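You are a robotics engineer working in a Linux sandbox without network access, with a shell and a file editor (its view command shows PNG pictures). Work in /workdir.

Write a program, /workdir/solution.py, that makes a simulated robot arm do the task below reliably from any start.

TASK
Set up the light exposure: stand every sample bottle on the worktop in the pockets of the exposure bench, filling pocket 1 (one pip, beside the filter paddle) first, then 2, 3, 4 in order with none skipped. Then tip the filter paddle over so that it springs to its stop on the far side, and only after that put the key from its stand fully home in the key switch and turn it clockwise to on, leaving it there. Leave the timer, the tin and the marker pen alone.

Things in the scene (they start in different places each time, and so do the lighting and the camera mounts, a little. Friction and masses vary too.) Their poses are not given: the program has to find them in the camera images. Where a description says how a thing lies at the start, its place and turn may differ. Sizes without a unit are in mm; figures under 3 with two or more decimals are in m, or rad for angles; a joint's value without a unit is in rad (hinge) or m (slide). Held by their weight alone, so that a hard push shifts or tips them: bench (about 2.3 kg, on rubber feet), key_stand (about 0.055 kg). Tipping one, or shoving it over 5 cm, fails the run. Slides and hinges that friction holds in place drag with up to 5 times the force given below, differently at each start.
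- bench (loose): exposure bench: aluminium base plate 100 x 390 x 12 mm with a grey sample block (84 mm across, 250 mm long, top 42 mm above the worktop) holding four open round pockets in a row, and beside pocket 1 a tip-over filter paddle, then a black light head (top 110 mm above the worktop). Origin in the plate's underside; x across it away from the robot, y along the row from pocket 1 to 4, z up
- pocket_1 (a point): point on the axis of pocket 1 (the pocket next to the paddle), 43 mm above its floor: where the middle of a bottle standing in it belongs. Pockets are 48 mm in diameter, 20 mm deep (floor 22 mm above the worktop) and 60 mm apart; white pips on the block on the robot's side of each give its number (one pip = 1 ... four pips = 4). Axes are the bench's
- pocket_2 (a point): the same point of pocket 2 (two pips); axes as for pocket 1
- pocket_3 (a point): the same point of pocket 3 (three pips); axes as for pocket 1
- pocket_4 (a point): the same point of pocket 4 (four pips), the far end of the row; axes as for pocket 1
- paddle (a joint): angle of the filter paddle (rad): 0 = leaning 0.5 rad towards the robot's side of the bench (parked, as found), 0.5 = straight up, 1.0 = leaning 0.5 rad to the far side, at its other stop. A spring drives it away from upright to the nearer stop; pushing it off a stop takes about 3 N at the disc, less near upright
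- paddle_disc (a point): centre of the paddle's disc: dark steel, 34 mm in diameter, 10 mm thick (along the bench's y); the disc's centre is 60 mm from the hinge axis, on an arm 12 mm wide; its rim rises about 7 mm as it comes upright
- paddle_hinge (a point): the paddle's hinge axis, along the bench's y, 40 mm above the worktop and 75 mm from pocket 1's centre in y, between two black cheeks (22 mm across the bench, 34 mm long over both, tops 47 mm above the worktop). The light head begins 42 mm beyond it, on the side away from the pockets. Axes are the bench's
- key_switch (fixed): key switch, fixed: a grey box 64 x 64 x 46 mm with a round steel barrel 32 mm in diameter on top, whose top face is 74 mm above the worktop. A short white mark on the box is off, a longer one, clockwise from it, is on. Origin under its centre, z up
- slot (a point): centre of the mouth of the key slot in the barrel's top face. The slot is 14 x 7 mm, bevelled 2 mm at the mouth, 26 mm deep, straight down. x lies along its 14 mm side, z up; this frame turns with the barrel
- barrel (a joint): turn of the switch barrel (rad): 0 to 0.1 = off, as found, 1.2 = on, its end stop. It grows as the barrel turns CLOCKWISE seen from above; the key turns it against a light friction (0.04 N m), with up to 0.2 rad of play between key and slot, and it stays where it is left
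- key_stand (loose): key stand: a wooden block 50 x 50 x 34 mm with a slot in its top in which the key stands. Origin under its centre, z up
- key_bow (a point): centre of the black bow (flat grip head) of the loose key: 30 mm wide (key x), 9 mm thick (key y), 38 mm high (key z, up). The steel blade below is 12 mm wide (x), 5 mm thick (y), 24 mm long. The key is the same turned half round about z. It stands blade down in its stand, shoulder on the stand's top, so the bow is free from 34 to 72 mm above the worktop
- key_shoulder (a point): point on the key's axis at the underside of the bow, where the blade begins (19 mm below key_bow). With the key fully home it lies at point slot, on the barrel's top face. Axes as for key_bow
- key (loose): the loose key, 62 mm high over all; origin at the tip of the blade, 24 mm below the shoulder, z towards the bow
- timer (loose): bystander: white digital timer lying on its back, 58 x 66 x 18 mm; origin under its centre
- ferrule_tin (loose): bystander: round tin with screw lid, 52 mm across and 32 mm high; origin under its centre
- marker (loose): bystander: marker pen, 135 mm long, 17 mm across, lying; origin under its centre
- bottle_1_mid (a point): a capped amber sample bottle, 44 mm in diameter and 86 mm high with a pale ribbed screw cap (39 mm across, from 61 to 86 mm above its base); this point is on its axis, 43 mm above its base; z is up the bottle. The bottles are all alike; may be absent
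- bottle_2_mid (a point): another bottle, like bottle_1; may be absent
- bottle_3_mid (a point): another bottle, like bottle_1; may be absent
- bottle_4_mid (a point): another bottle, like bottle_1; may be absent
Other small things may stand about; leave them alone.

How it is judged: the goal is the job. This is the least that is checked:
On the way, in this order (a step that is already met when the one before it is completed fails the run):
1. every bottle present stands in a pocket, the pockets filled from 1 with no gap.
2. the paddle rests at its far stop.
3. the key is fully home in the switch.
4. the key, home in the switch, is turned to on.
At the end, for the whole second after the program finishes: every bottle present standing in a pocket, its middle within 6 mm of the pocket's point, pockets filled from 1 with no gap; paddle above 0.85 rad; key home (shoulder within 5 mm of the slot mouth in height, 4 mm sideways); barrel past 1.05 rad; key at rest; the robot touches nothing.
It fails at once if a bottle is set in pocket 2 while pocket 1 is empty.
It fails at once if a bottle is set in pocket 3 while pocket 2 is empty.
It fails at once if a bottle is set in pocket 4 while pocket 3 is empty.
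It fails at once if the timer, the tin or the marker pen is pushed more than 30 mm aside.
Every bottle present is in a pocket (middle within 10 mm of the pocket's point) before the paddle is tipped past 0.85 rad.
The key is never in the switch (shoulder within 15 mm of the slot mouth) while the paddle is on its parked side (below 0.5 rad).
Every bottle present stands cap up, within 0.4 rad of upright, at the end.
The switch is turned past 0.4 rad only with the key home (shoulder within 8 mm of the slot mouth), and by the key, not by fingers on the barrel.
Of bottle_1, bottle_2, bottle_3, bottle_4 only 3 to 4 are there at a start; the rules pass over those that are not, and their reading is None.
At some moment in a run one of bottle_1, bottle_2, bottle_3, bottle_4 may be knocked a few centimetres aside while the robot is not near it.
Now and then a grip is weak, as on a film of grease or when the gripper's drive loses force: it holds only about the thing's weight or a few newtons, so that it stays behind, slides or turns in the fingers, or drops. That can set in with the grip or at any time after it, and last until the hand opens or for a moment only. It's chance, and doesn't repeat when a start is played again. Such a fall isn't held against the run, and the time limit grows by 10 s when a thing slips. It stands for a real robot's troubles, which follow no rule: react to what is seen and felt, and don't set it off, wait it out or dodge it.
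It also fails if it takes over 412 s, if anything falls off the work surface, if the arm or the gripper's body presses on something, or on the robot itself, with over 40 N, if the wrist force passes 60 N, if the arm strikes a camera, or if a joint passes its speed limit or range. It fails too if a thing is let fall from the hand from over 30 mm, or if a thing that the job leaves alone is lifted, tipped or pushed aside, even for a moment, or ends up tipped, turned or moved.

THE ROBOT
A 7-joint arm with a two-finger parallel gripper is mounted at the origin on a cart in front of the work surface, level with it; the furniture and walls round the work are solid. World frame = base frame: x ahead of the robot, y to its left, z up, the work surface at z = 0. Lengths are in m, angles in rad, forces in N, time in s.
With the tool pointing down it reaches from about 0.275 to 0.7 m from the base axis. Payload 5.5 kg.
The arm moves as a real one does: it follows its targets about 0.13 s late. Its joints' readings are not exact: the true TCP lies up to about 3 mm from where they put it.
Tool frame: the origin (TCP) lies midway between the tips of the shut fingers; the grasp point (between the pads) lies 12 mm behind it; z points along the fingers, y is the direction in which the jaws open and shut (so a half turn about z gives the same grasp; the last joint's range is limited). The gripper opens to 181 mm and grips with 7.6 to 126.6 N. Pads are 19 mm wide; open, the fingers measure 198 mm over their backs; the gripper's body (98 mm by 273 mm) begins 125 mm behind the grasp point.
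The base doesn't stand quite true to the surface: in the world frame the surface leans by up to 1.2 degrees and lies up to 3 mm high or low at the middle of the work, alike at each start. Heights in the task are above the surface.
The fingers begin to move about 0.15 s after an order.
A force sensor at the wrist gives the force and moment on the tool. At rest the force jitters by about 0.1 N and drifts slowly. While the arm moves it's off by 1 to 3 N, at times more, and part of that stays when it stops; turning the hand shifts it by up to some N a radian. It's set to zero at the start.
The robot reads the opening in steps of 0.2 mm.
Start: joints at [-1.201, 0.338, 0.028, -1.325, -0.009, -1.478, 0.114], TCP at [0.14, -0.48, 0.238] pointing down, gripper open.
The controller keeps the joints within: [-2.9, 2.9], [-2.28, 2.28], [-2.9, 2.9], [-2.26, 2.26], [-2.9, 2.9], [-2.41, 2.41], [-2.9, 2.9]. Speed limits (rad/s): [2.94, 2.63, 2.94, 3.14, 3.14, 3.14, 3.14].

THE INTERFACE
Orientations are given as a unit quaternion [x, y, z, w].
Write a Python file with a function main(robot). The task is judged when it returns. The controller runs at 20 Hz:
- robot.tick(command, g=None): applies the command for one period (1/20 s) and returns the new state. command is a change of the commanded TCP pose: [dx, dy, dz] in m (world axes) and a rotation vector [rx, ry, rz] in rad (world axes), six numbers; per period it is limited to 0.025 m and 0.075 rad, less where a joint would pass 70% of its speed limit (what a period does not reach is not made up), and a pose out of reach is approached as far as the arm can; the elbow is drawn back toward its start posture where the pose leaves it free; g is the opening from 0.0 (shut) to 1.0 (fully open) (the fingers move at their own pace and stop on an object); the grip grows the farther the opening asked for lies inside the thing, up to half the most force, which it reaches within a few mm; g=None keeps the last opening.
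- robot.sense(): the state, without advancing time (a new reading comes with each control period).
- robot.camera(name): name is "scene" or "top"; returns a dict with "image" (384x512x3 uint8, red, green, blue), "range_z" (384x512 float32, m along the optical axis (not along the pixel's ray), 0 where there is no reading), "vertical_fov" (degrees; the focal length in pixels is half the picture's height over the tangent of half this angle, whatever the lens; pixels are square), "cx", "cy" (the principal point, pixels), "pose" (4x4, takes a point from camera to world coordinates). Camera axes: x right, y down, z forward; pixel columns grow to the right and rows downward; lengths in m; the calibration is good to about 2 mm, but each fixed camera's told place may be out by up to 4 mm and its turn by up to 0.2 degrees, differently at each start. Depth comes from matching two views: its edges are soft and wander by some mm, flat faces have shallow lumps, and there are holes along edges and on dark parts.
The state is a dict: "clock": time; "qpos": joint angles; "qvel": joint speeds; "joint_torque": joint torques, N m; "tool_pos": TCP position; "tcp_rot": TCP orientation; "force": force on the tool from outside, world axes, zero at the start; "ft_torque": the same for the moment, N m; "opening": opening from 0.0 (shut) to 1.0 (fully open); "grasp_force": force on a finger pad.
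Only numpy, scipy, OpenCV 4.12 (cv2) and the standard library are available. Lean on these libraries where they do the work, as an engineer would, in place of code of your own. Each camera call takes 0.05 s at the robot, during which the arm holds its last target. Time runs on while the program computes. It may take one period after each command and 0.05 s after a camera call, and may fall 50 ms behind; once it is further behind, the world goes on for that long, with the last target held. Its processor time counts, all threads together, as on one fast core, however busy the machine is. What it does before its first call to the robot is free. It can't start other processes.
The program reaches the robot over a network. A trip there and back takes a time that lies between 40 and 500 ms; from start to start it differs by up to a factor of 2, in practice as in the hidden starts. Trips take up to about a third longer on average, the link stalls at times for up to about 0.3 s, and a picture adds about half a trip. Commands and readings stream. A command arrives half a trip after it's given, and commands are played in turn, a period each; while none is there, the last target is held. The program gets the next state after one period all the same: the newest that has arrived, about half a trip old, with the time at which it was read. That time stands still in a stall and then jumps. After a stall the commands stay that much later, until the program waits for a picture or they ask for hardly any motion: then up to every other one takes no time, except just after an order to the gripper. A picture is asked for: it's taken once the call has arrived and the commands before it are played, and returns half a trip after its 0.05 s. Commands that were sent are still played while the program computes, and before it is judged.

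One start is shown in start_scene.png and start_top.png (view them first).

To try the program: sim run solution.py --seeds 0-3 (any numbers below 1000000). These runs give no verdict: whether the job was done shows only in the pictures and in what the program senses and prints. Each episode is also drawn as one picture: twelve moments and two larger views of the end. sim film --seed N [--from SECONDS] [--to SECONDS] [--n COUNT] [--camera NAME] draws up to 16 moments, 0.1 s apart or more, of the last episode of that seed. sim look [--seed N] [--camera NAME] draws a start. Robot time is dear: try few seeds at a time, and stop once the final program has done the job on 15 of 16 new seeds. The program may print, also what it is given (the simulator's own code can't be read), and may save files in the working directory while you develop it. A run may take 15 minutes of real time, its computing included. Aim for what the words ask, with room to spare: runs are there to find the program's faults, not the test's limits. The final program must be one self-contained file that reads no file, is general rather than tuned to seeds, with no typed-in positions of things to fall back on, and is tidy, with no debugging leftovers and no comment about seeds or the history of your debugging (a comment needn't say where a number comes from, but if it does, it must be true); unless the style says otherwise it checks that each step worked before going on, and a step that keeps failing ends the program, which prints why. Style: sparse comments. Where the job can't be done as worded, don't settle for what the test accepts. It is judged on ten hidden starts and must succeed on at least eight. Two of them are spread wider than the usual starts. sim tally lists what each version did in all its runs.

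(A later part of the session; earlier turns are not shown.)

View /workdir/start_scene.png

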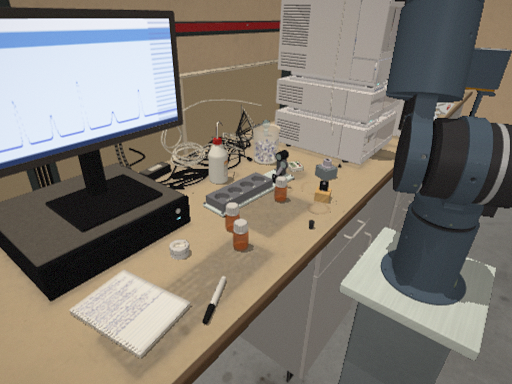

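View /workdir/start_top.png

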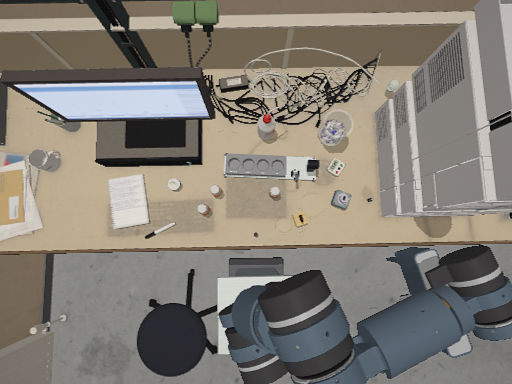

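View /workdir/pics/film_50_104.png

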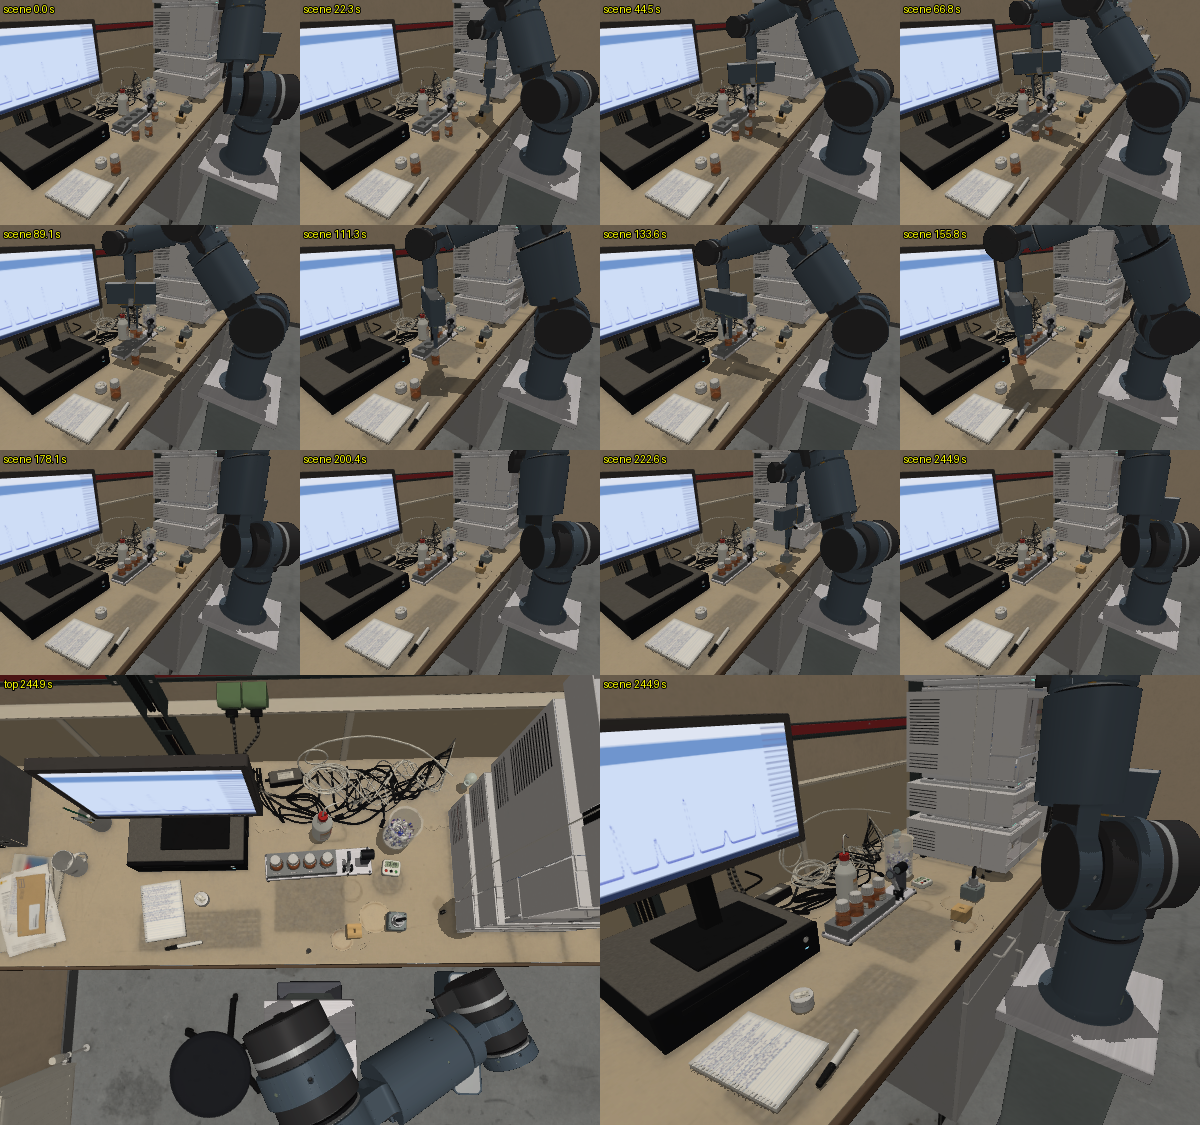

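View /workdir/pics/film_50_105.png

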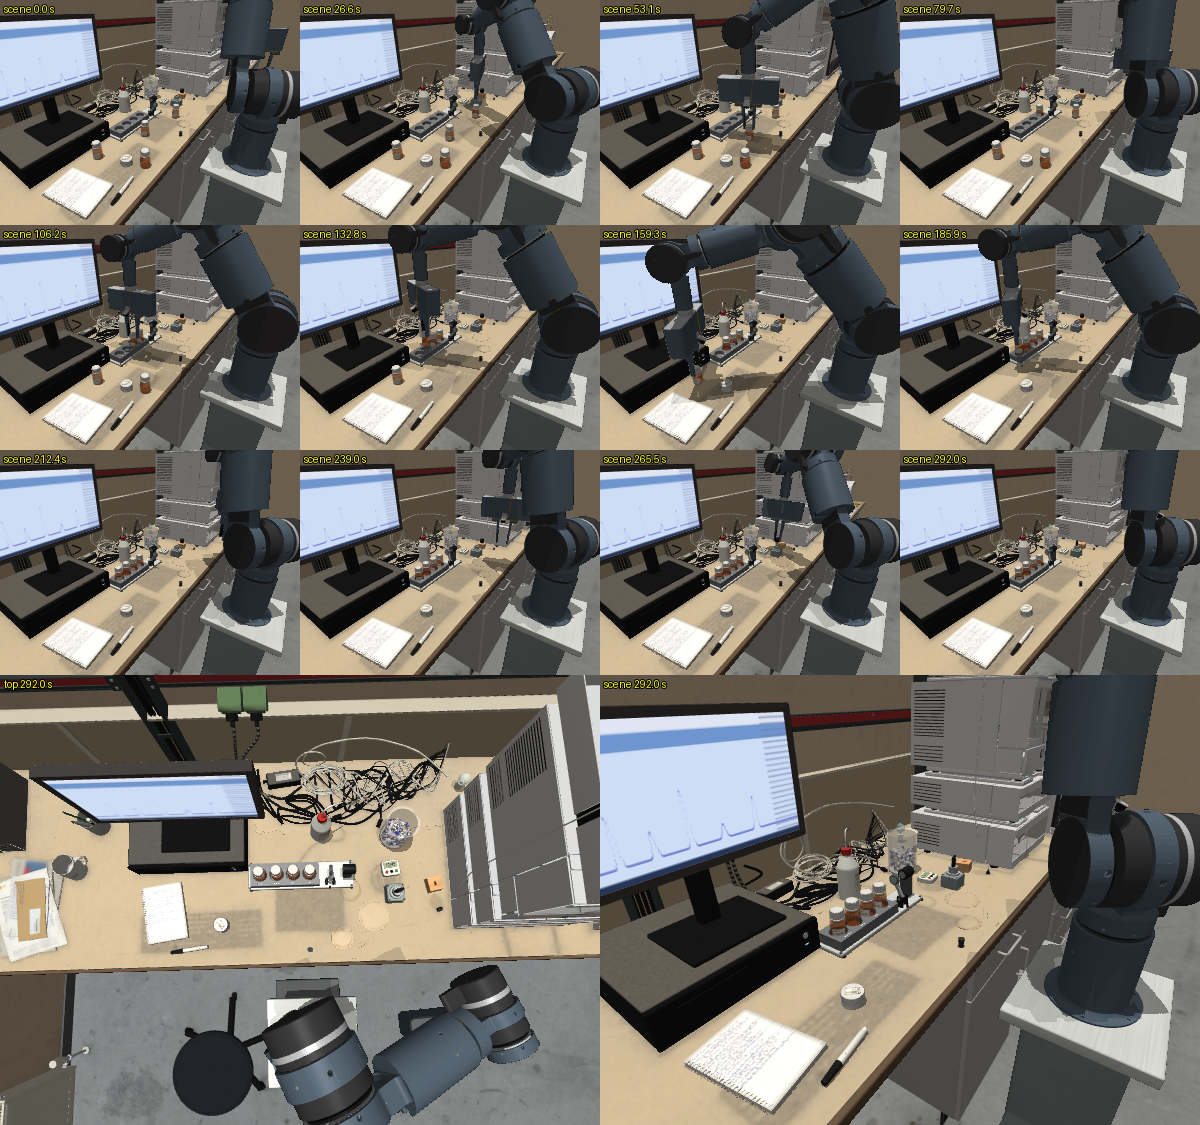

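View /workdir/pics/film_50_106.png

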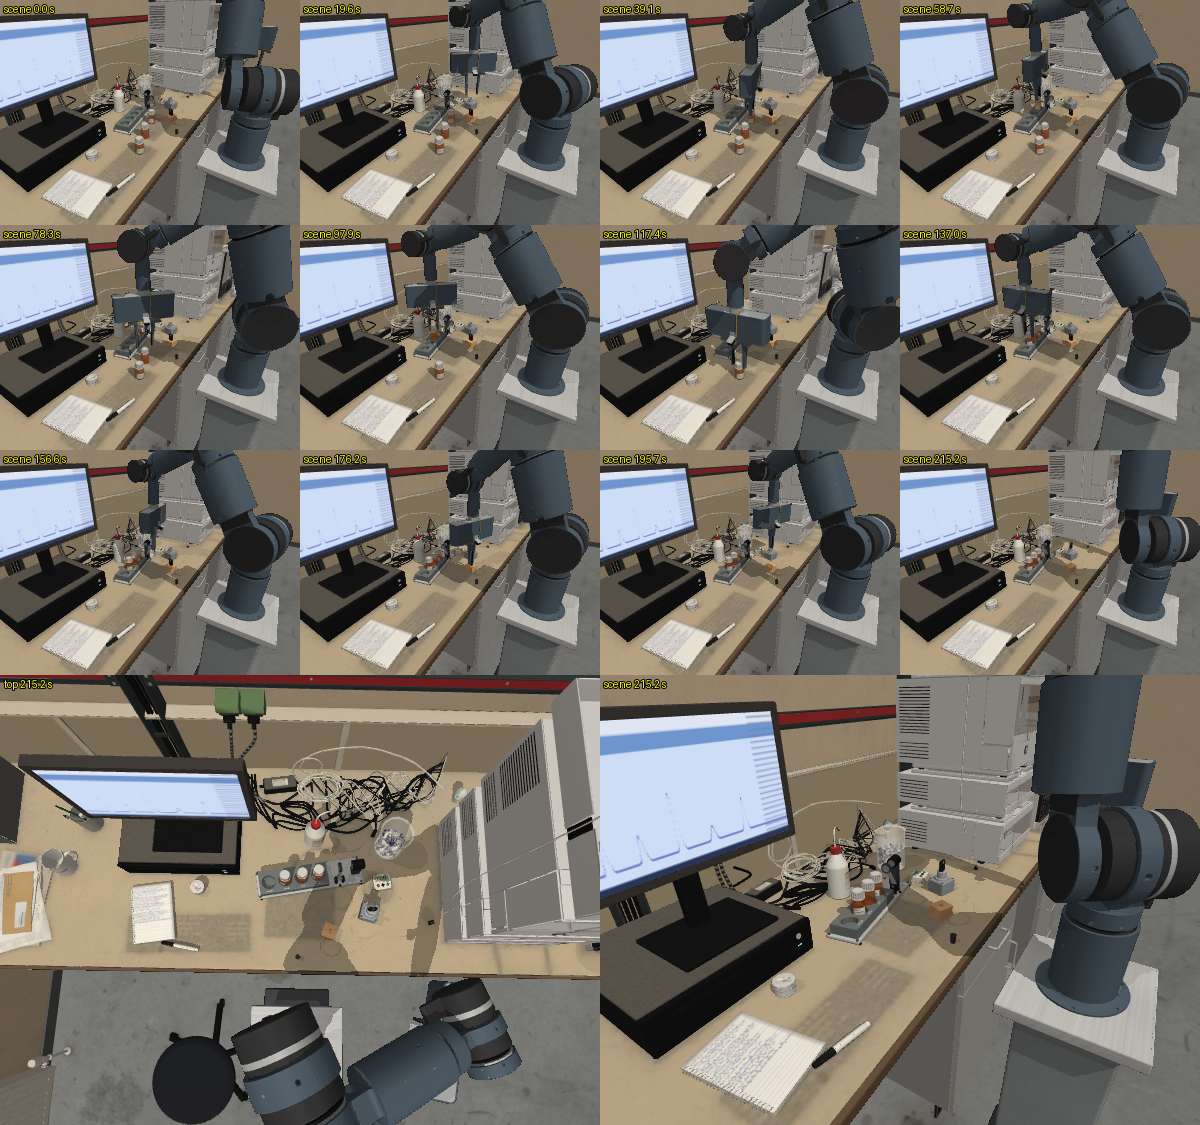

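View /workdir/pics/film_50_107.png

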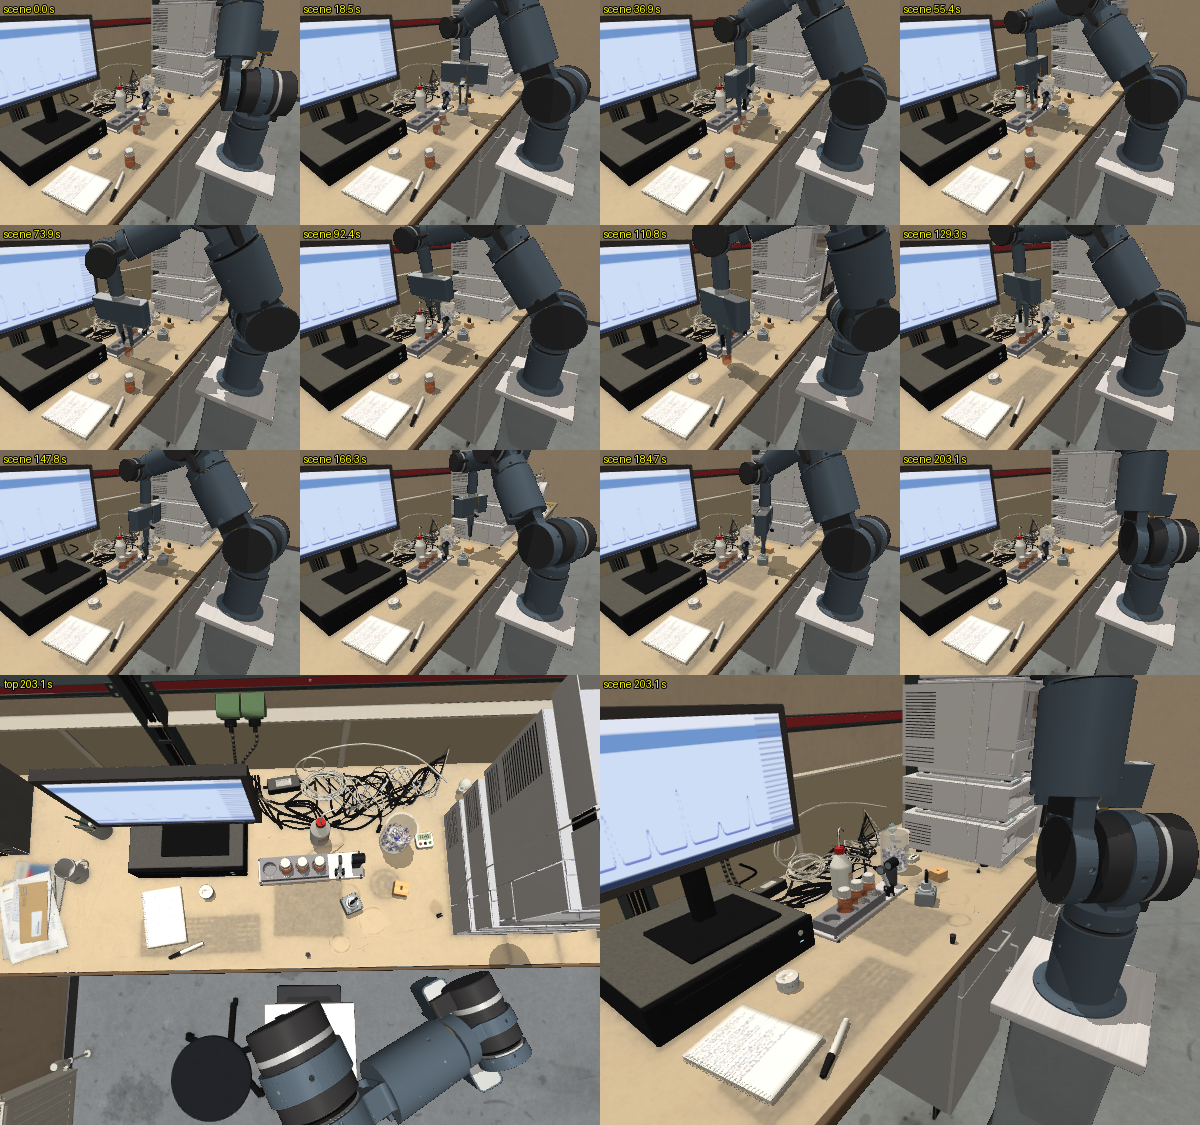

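```bash
cd /workdir && sim run solution.py --seeds 108-111 2>&1
```

```text
seed 108: ran (202.91 s, 4.84 s of it while the program computed)
  peaks (forces smoothed over 0.04 s; joint_speed as a share of its limit): {'wrist_N': 31.97, 'joint_speed': 0.36}
  printed:
    Done: bottles in, paddle over, key on.
seed 109: ran (225.25 s, 4.68 s of it while the program computed)
  peaks (forces smoothed over 0.04 s; joint_speed as a share of its limit): {'wrist_N': 26.6, 'joint_speed': 0.36}
  printed:
    Done: bottles in, paddle over, key on.
seed 110: ran (200.68 s, 4.89 s of it while the program computed)
  peaks (forces smoothed over 0.04 s; joint_speed as a share of its limit): {'wrist_N': 27.43, 'joint_speed': 0.28}
  printed:
    Done: bottles in, paddle over, key on.
seed 111: ran (291.12 s, 4.76 s of it while the program computed)
  peaks (forces smoothed over 0.04 s; joint_speed as a share of its limit): {'wrist_N': 35.5, 'joint_speed': 0.37}
  printed:
    putting a bottle in its pocket, try 1: a bottle has moved
    switching on, try 1: the grip did not take
    Done: bottles in, paddle over, key on.
seed 108 drawn, picture: /workdir/pics/film_54_108.png
seed 109 drawn, picture: /workdir/pics/film_54_109.png
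seed 110 drawn, picture: /workdir/pics/film_54_110.png
seed 111 drawn, picture: /workdir/pics/film_54_111.png
4 run
```

View /workdir/pics/film_54_108.png

View /workdir/pics/film_54_109.png

View /workdir/pics/film_54_110.png

View /workdir/pics/film_54_111.png

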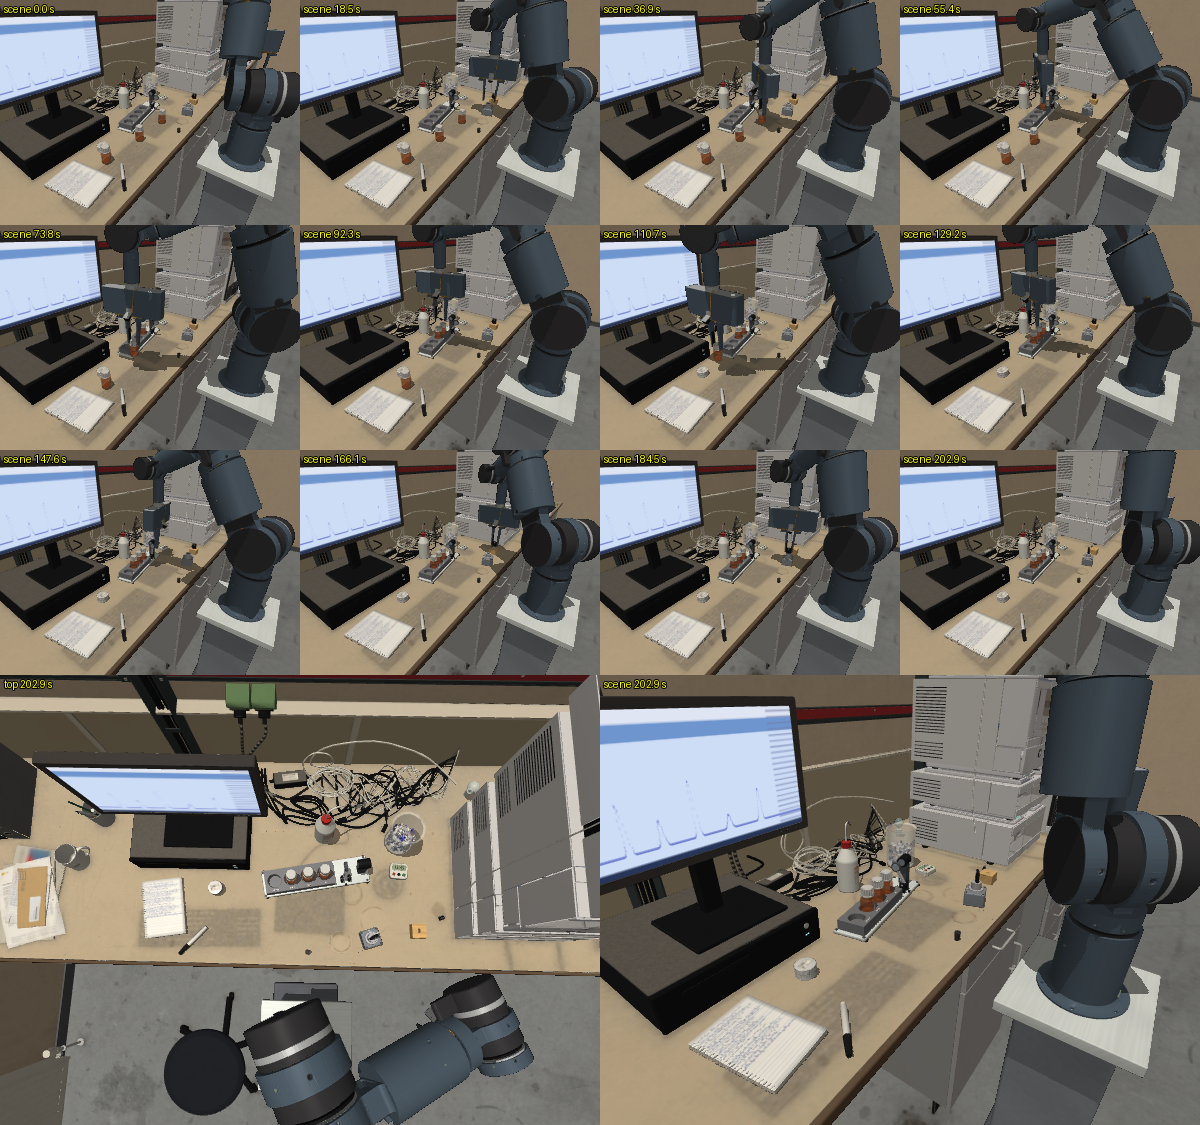

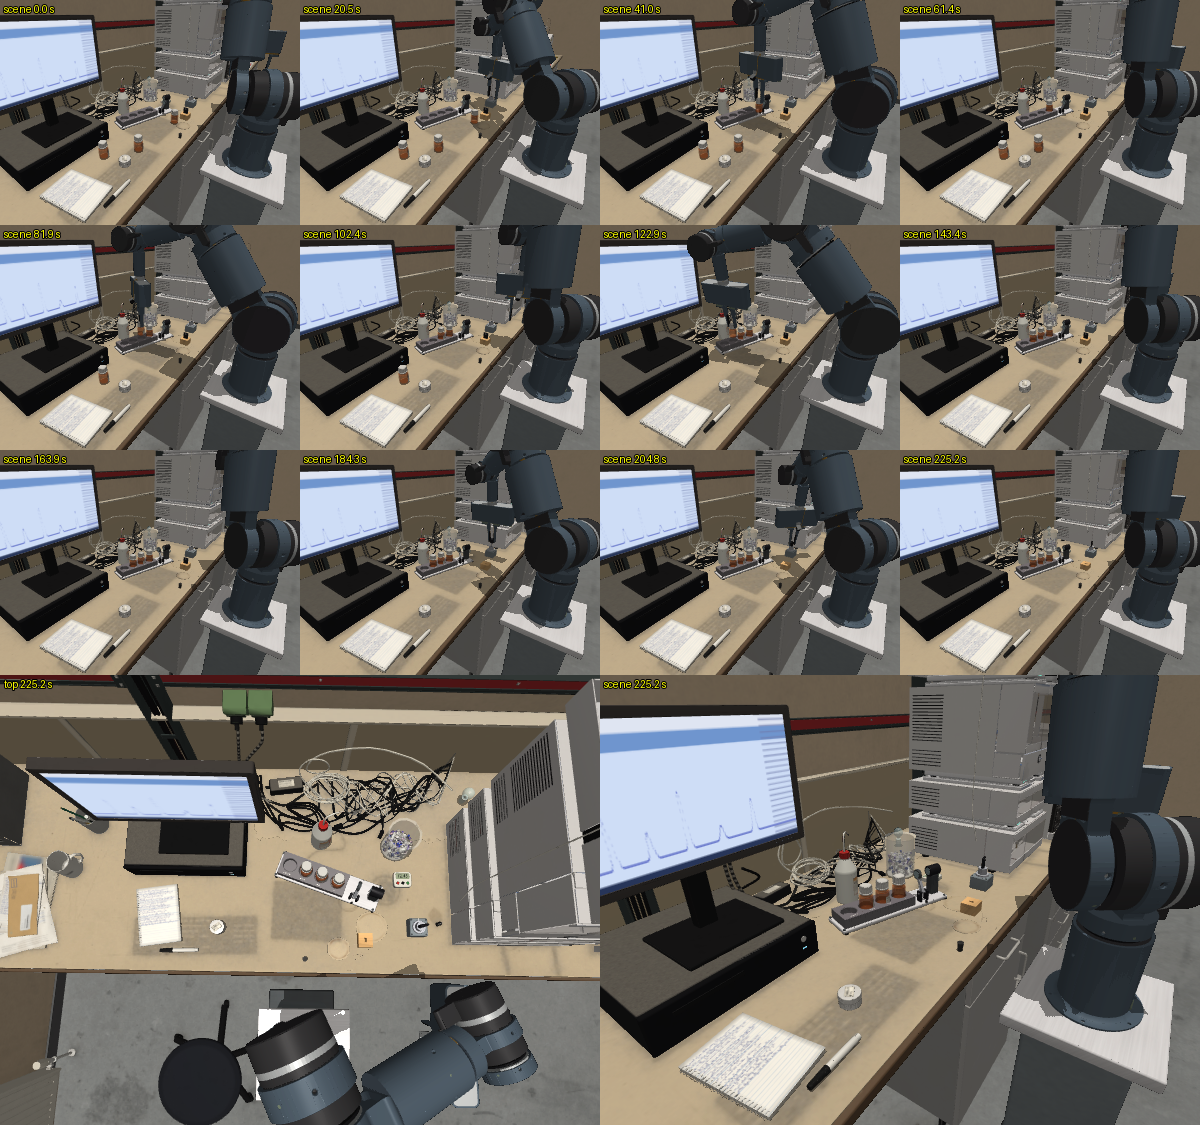

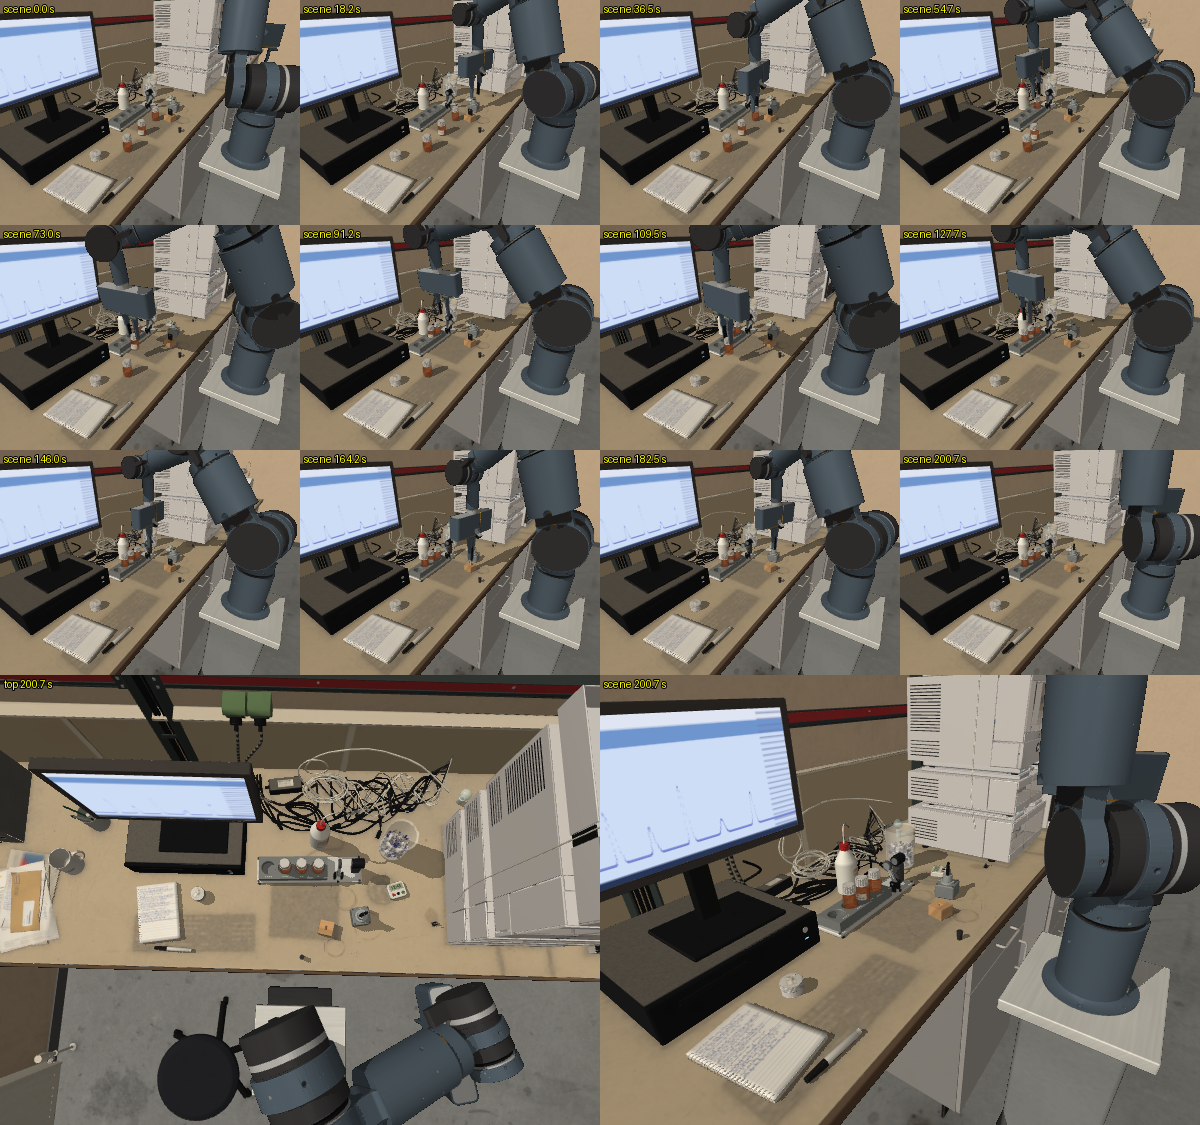

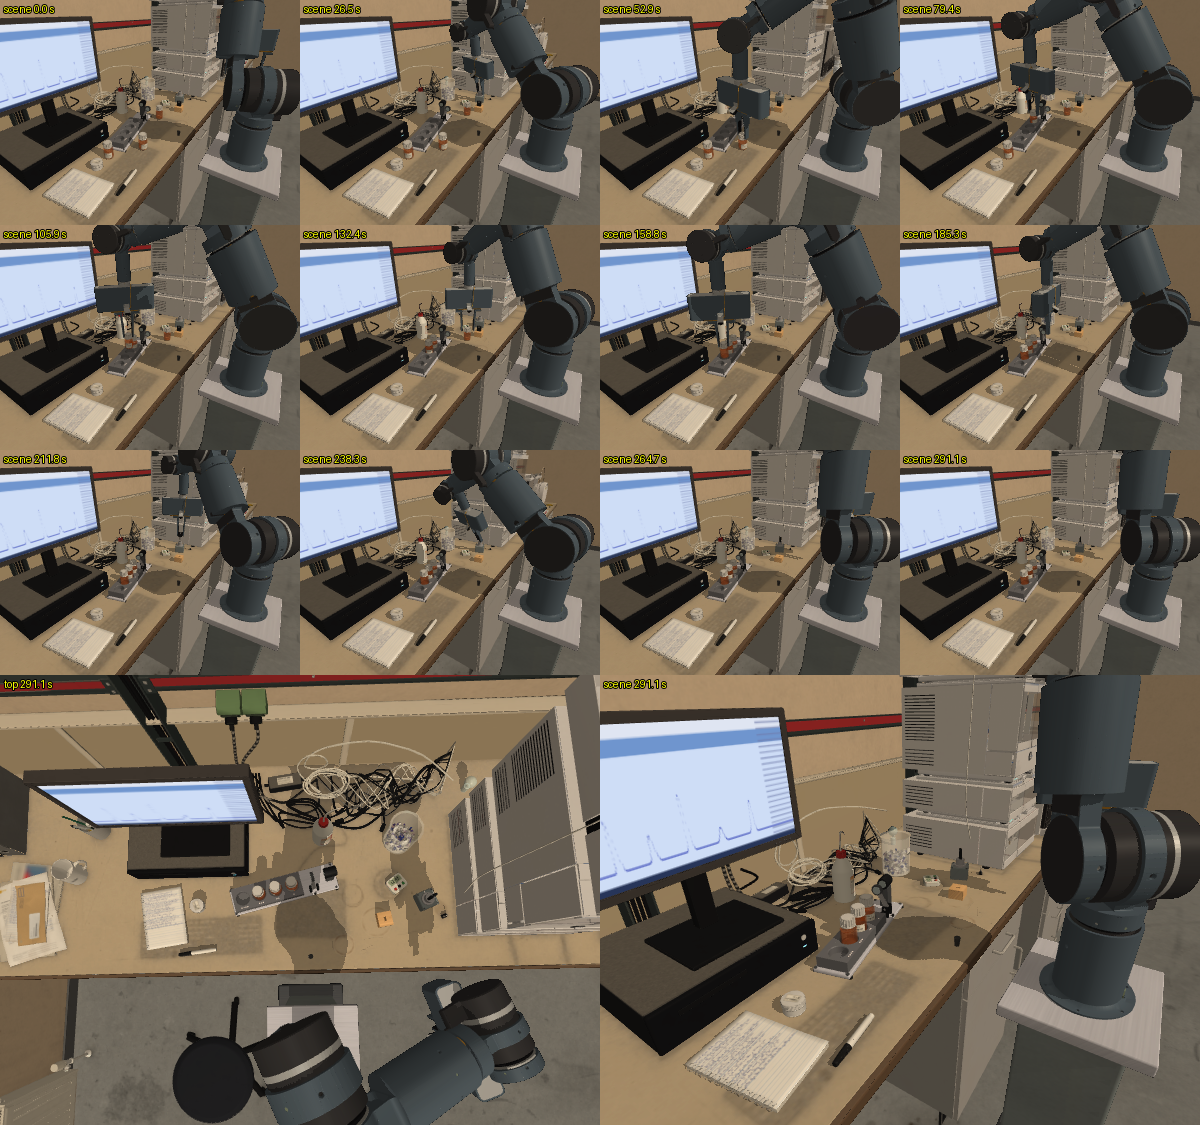

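```bash
cd /workdir && sim run solution.py --seeds 112-115 2>&1
```

```text
seed 112: ran (296.81 s, 5.13 s of it while the program computed)
  peaks (forces smoothed over 0.04 s; joint_speed as a share of its limit): {'wrist_N': 30.86, 'joint_speed': 0.36}
  printed:
    switching on, try 1: the stop of the switch was not felt
    Done: bottles in, paddle over, key on.
seed 113: ran (207.92 s, 3.81 s of it while the program computed)
  peaks (forces smoothed over 0.04 s; joint_speed as a share of its limit): {'wrist_N': 30.97, 'joint_speed': 0.4}
  printed:
    Done: bottles in, paddle over, key on.
seed 114: ran (251.02 s, 5.27 s of it while the program computed)
  peaks (forces smoothed over 0.04 s; joint_speed as a share of its limit): {'wrist_N': 32.25, 'joint_speed': 0.44}
  printed:
    putting a bottle in its pocket, try 1: a bottle has moved
    switching on, try 1: the stop of the switch was not felt
    switching on, try 2: the grip did not take
    Done: bottles in, paddle over, key on.
seed 115: ran (273.51 s, 4.96 s of it while the program computed)
  peaks (forces smoothed over 0.04 s; joint_speed as a share of its limit): {'wrist_N': 26.97, 'joint_speed': 0.46}
  printed:
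    putting a bottle in its pocket, try 1: a bottle has moved
    Done: bottles in, paddle over, key on.
seed 112 drawn, picture: /workdir/pics/film_58_112.png
seed 113 drawn, picture: /workdir/pics/film_58_113.png
seed 114 drawn, picture: /workdir/pics/film_58_114.png
seed 115 drawn, picture: /workdir/pics/film_58_115.png
4 run
```

View /workdir/pics/film_58_112.png

View /workdir/pics/film_58_113.png

View /workdir/pics/film_58_114.png

View /workdir/pics/film_58_115.png

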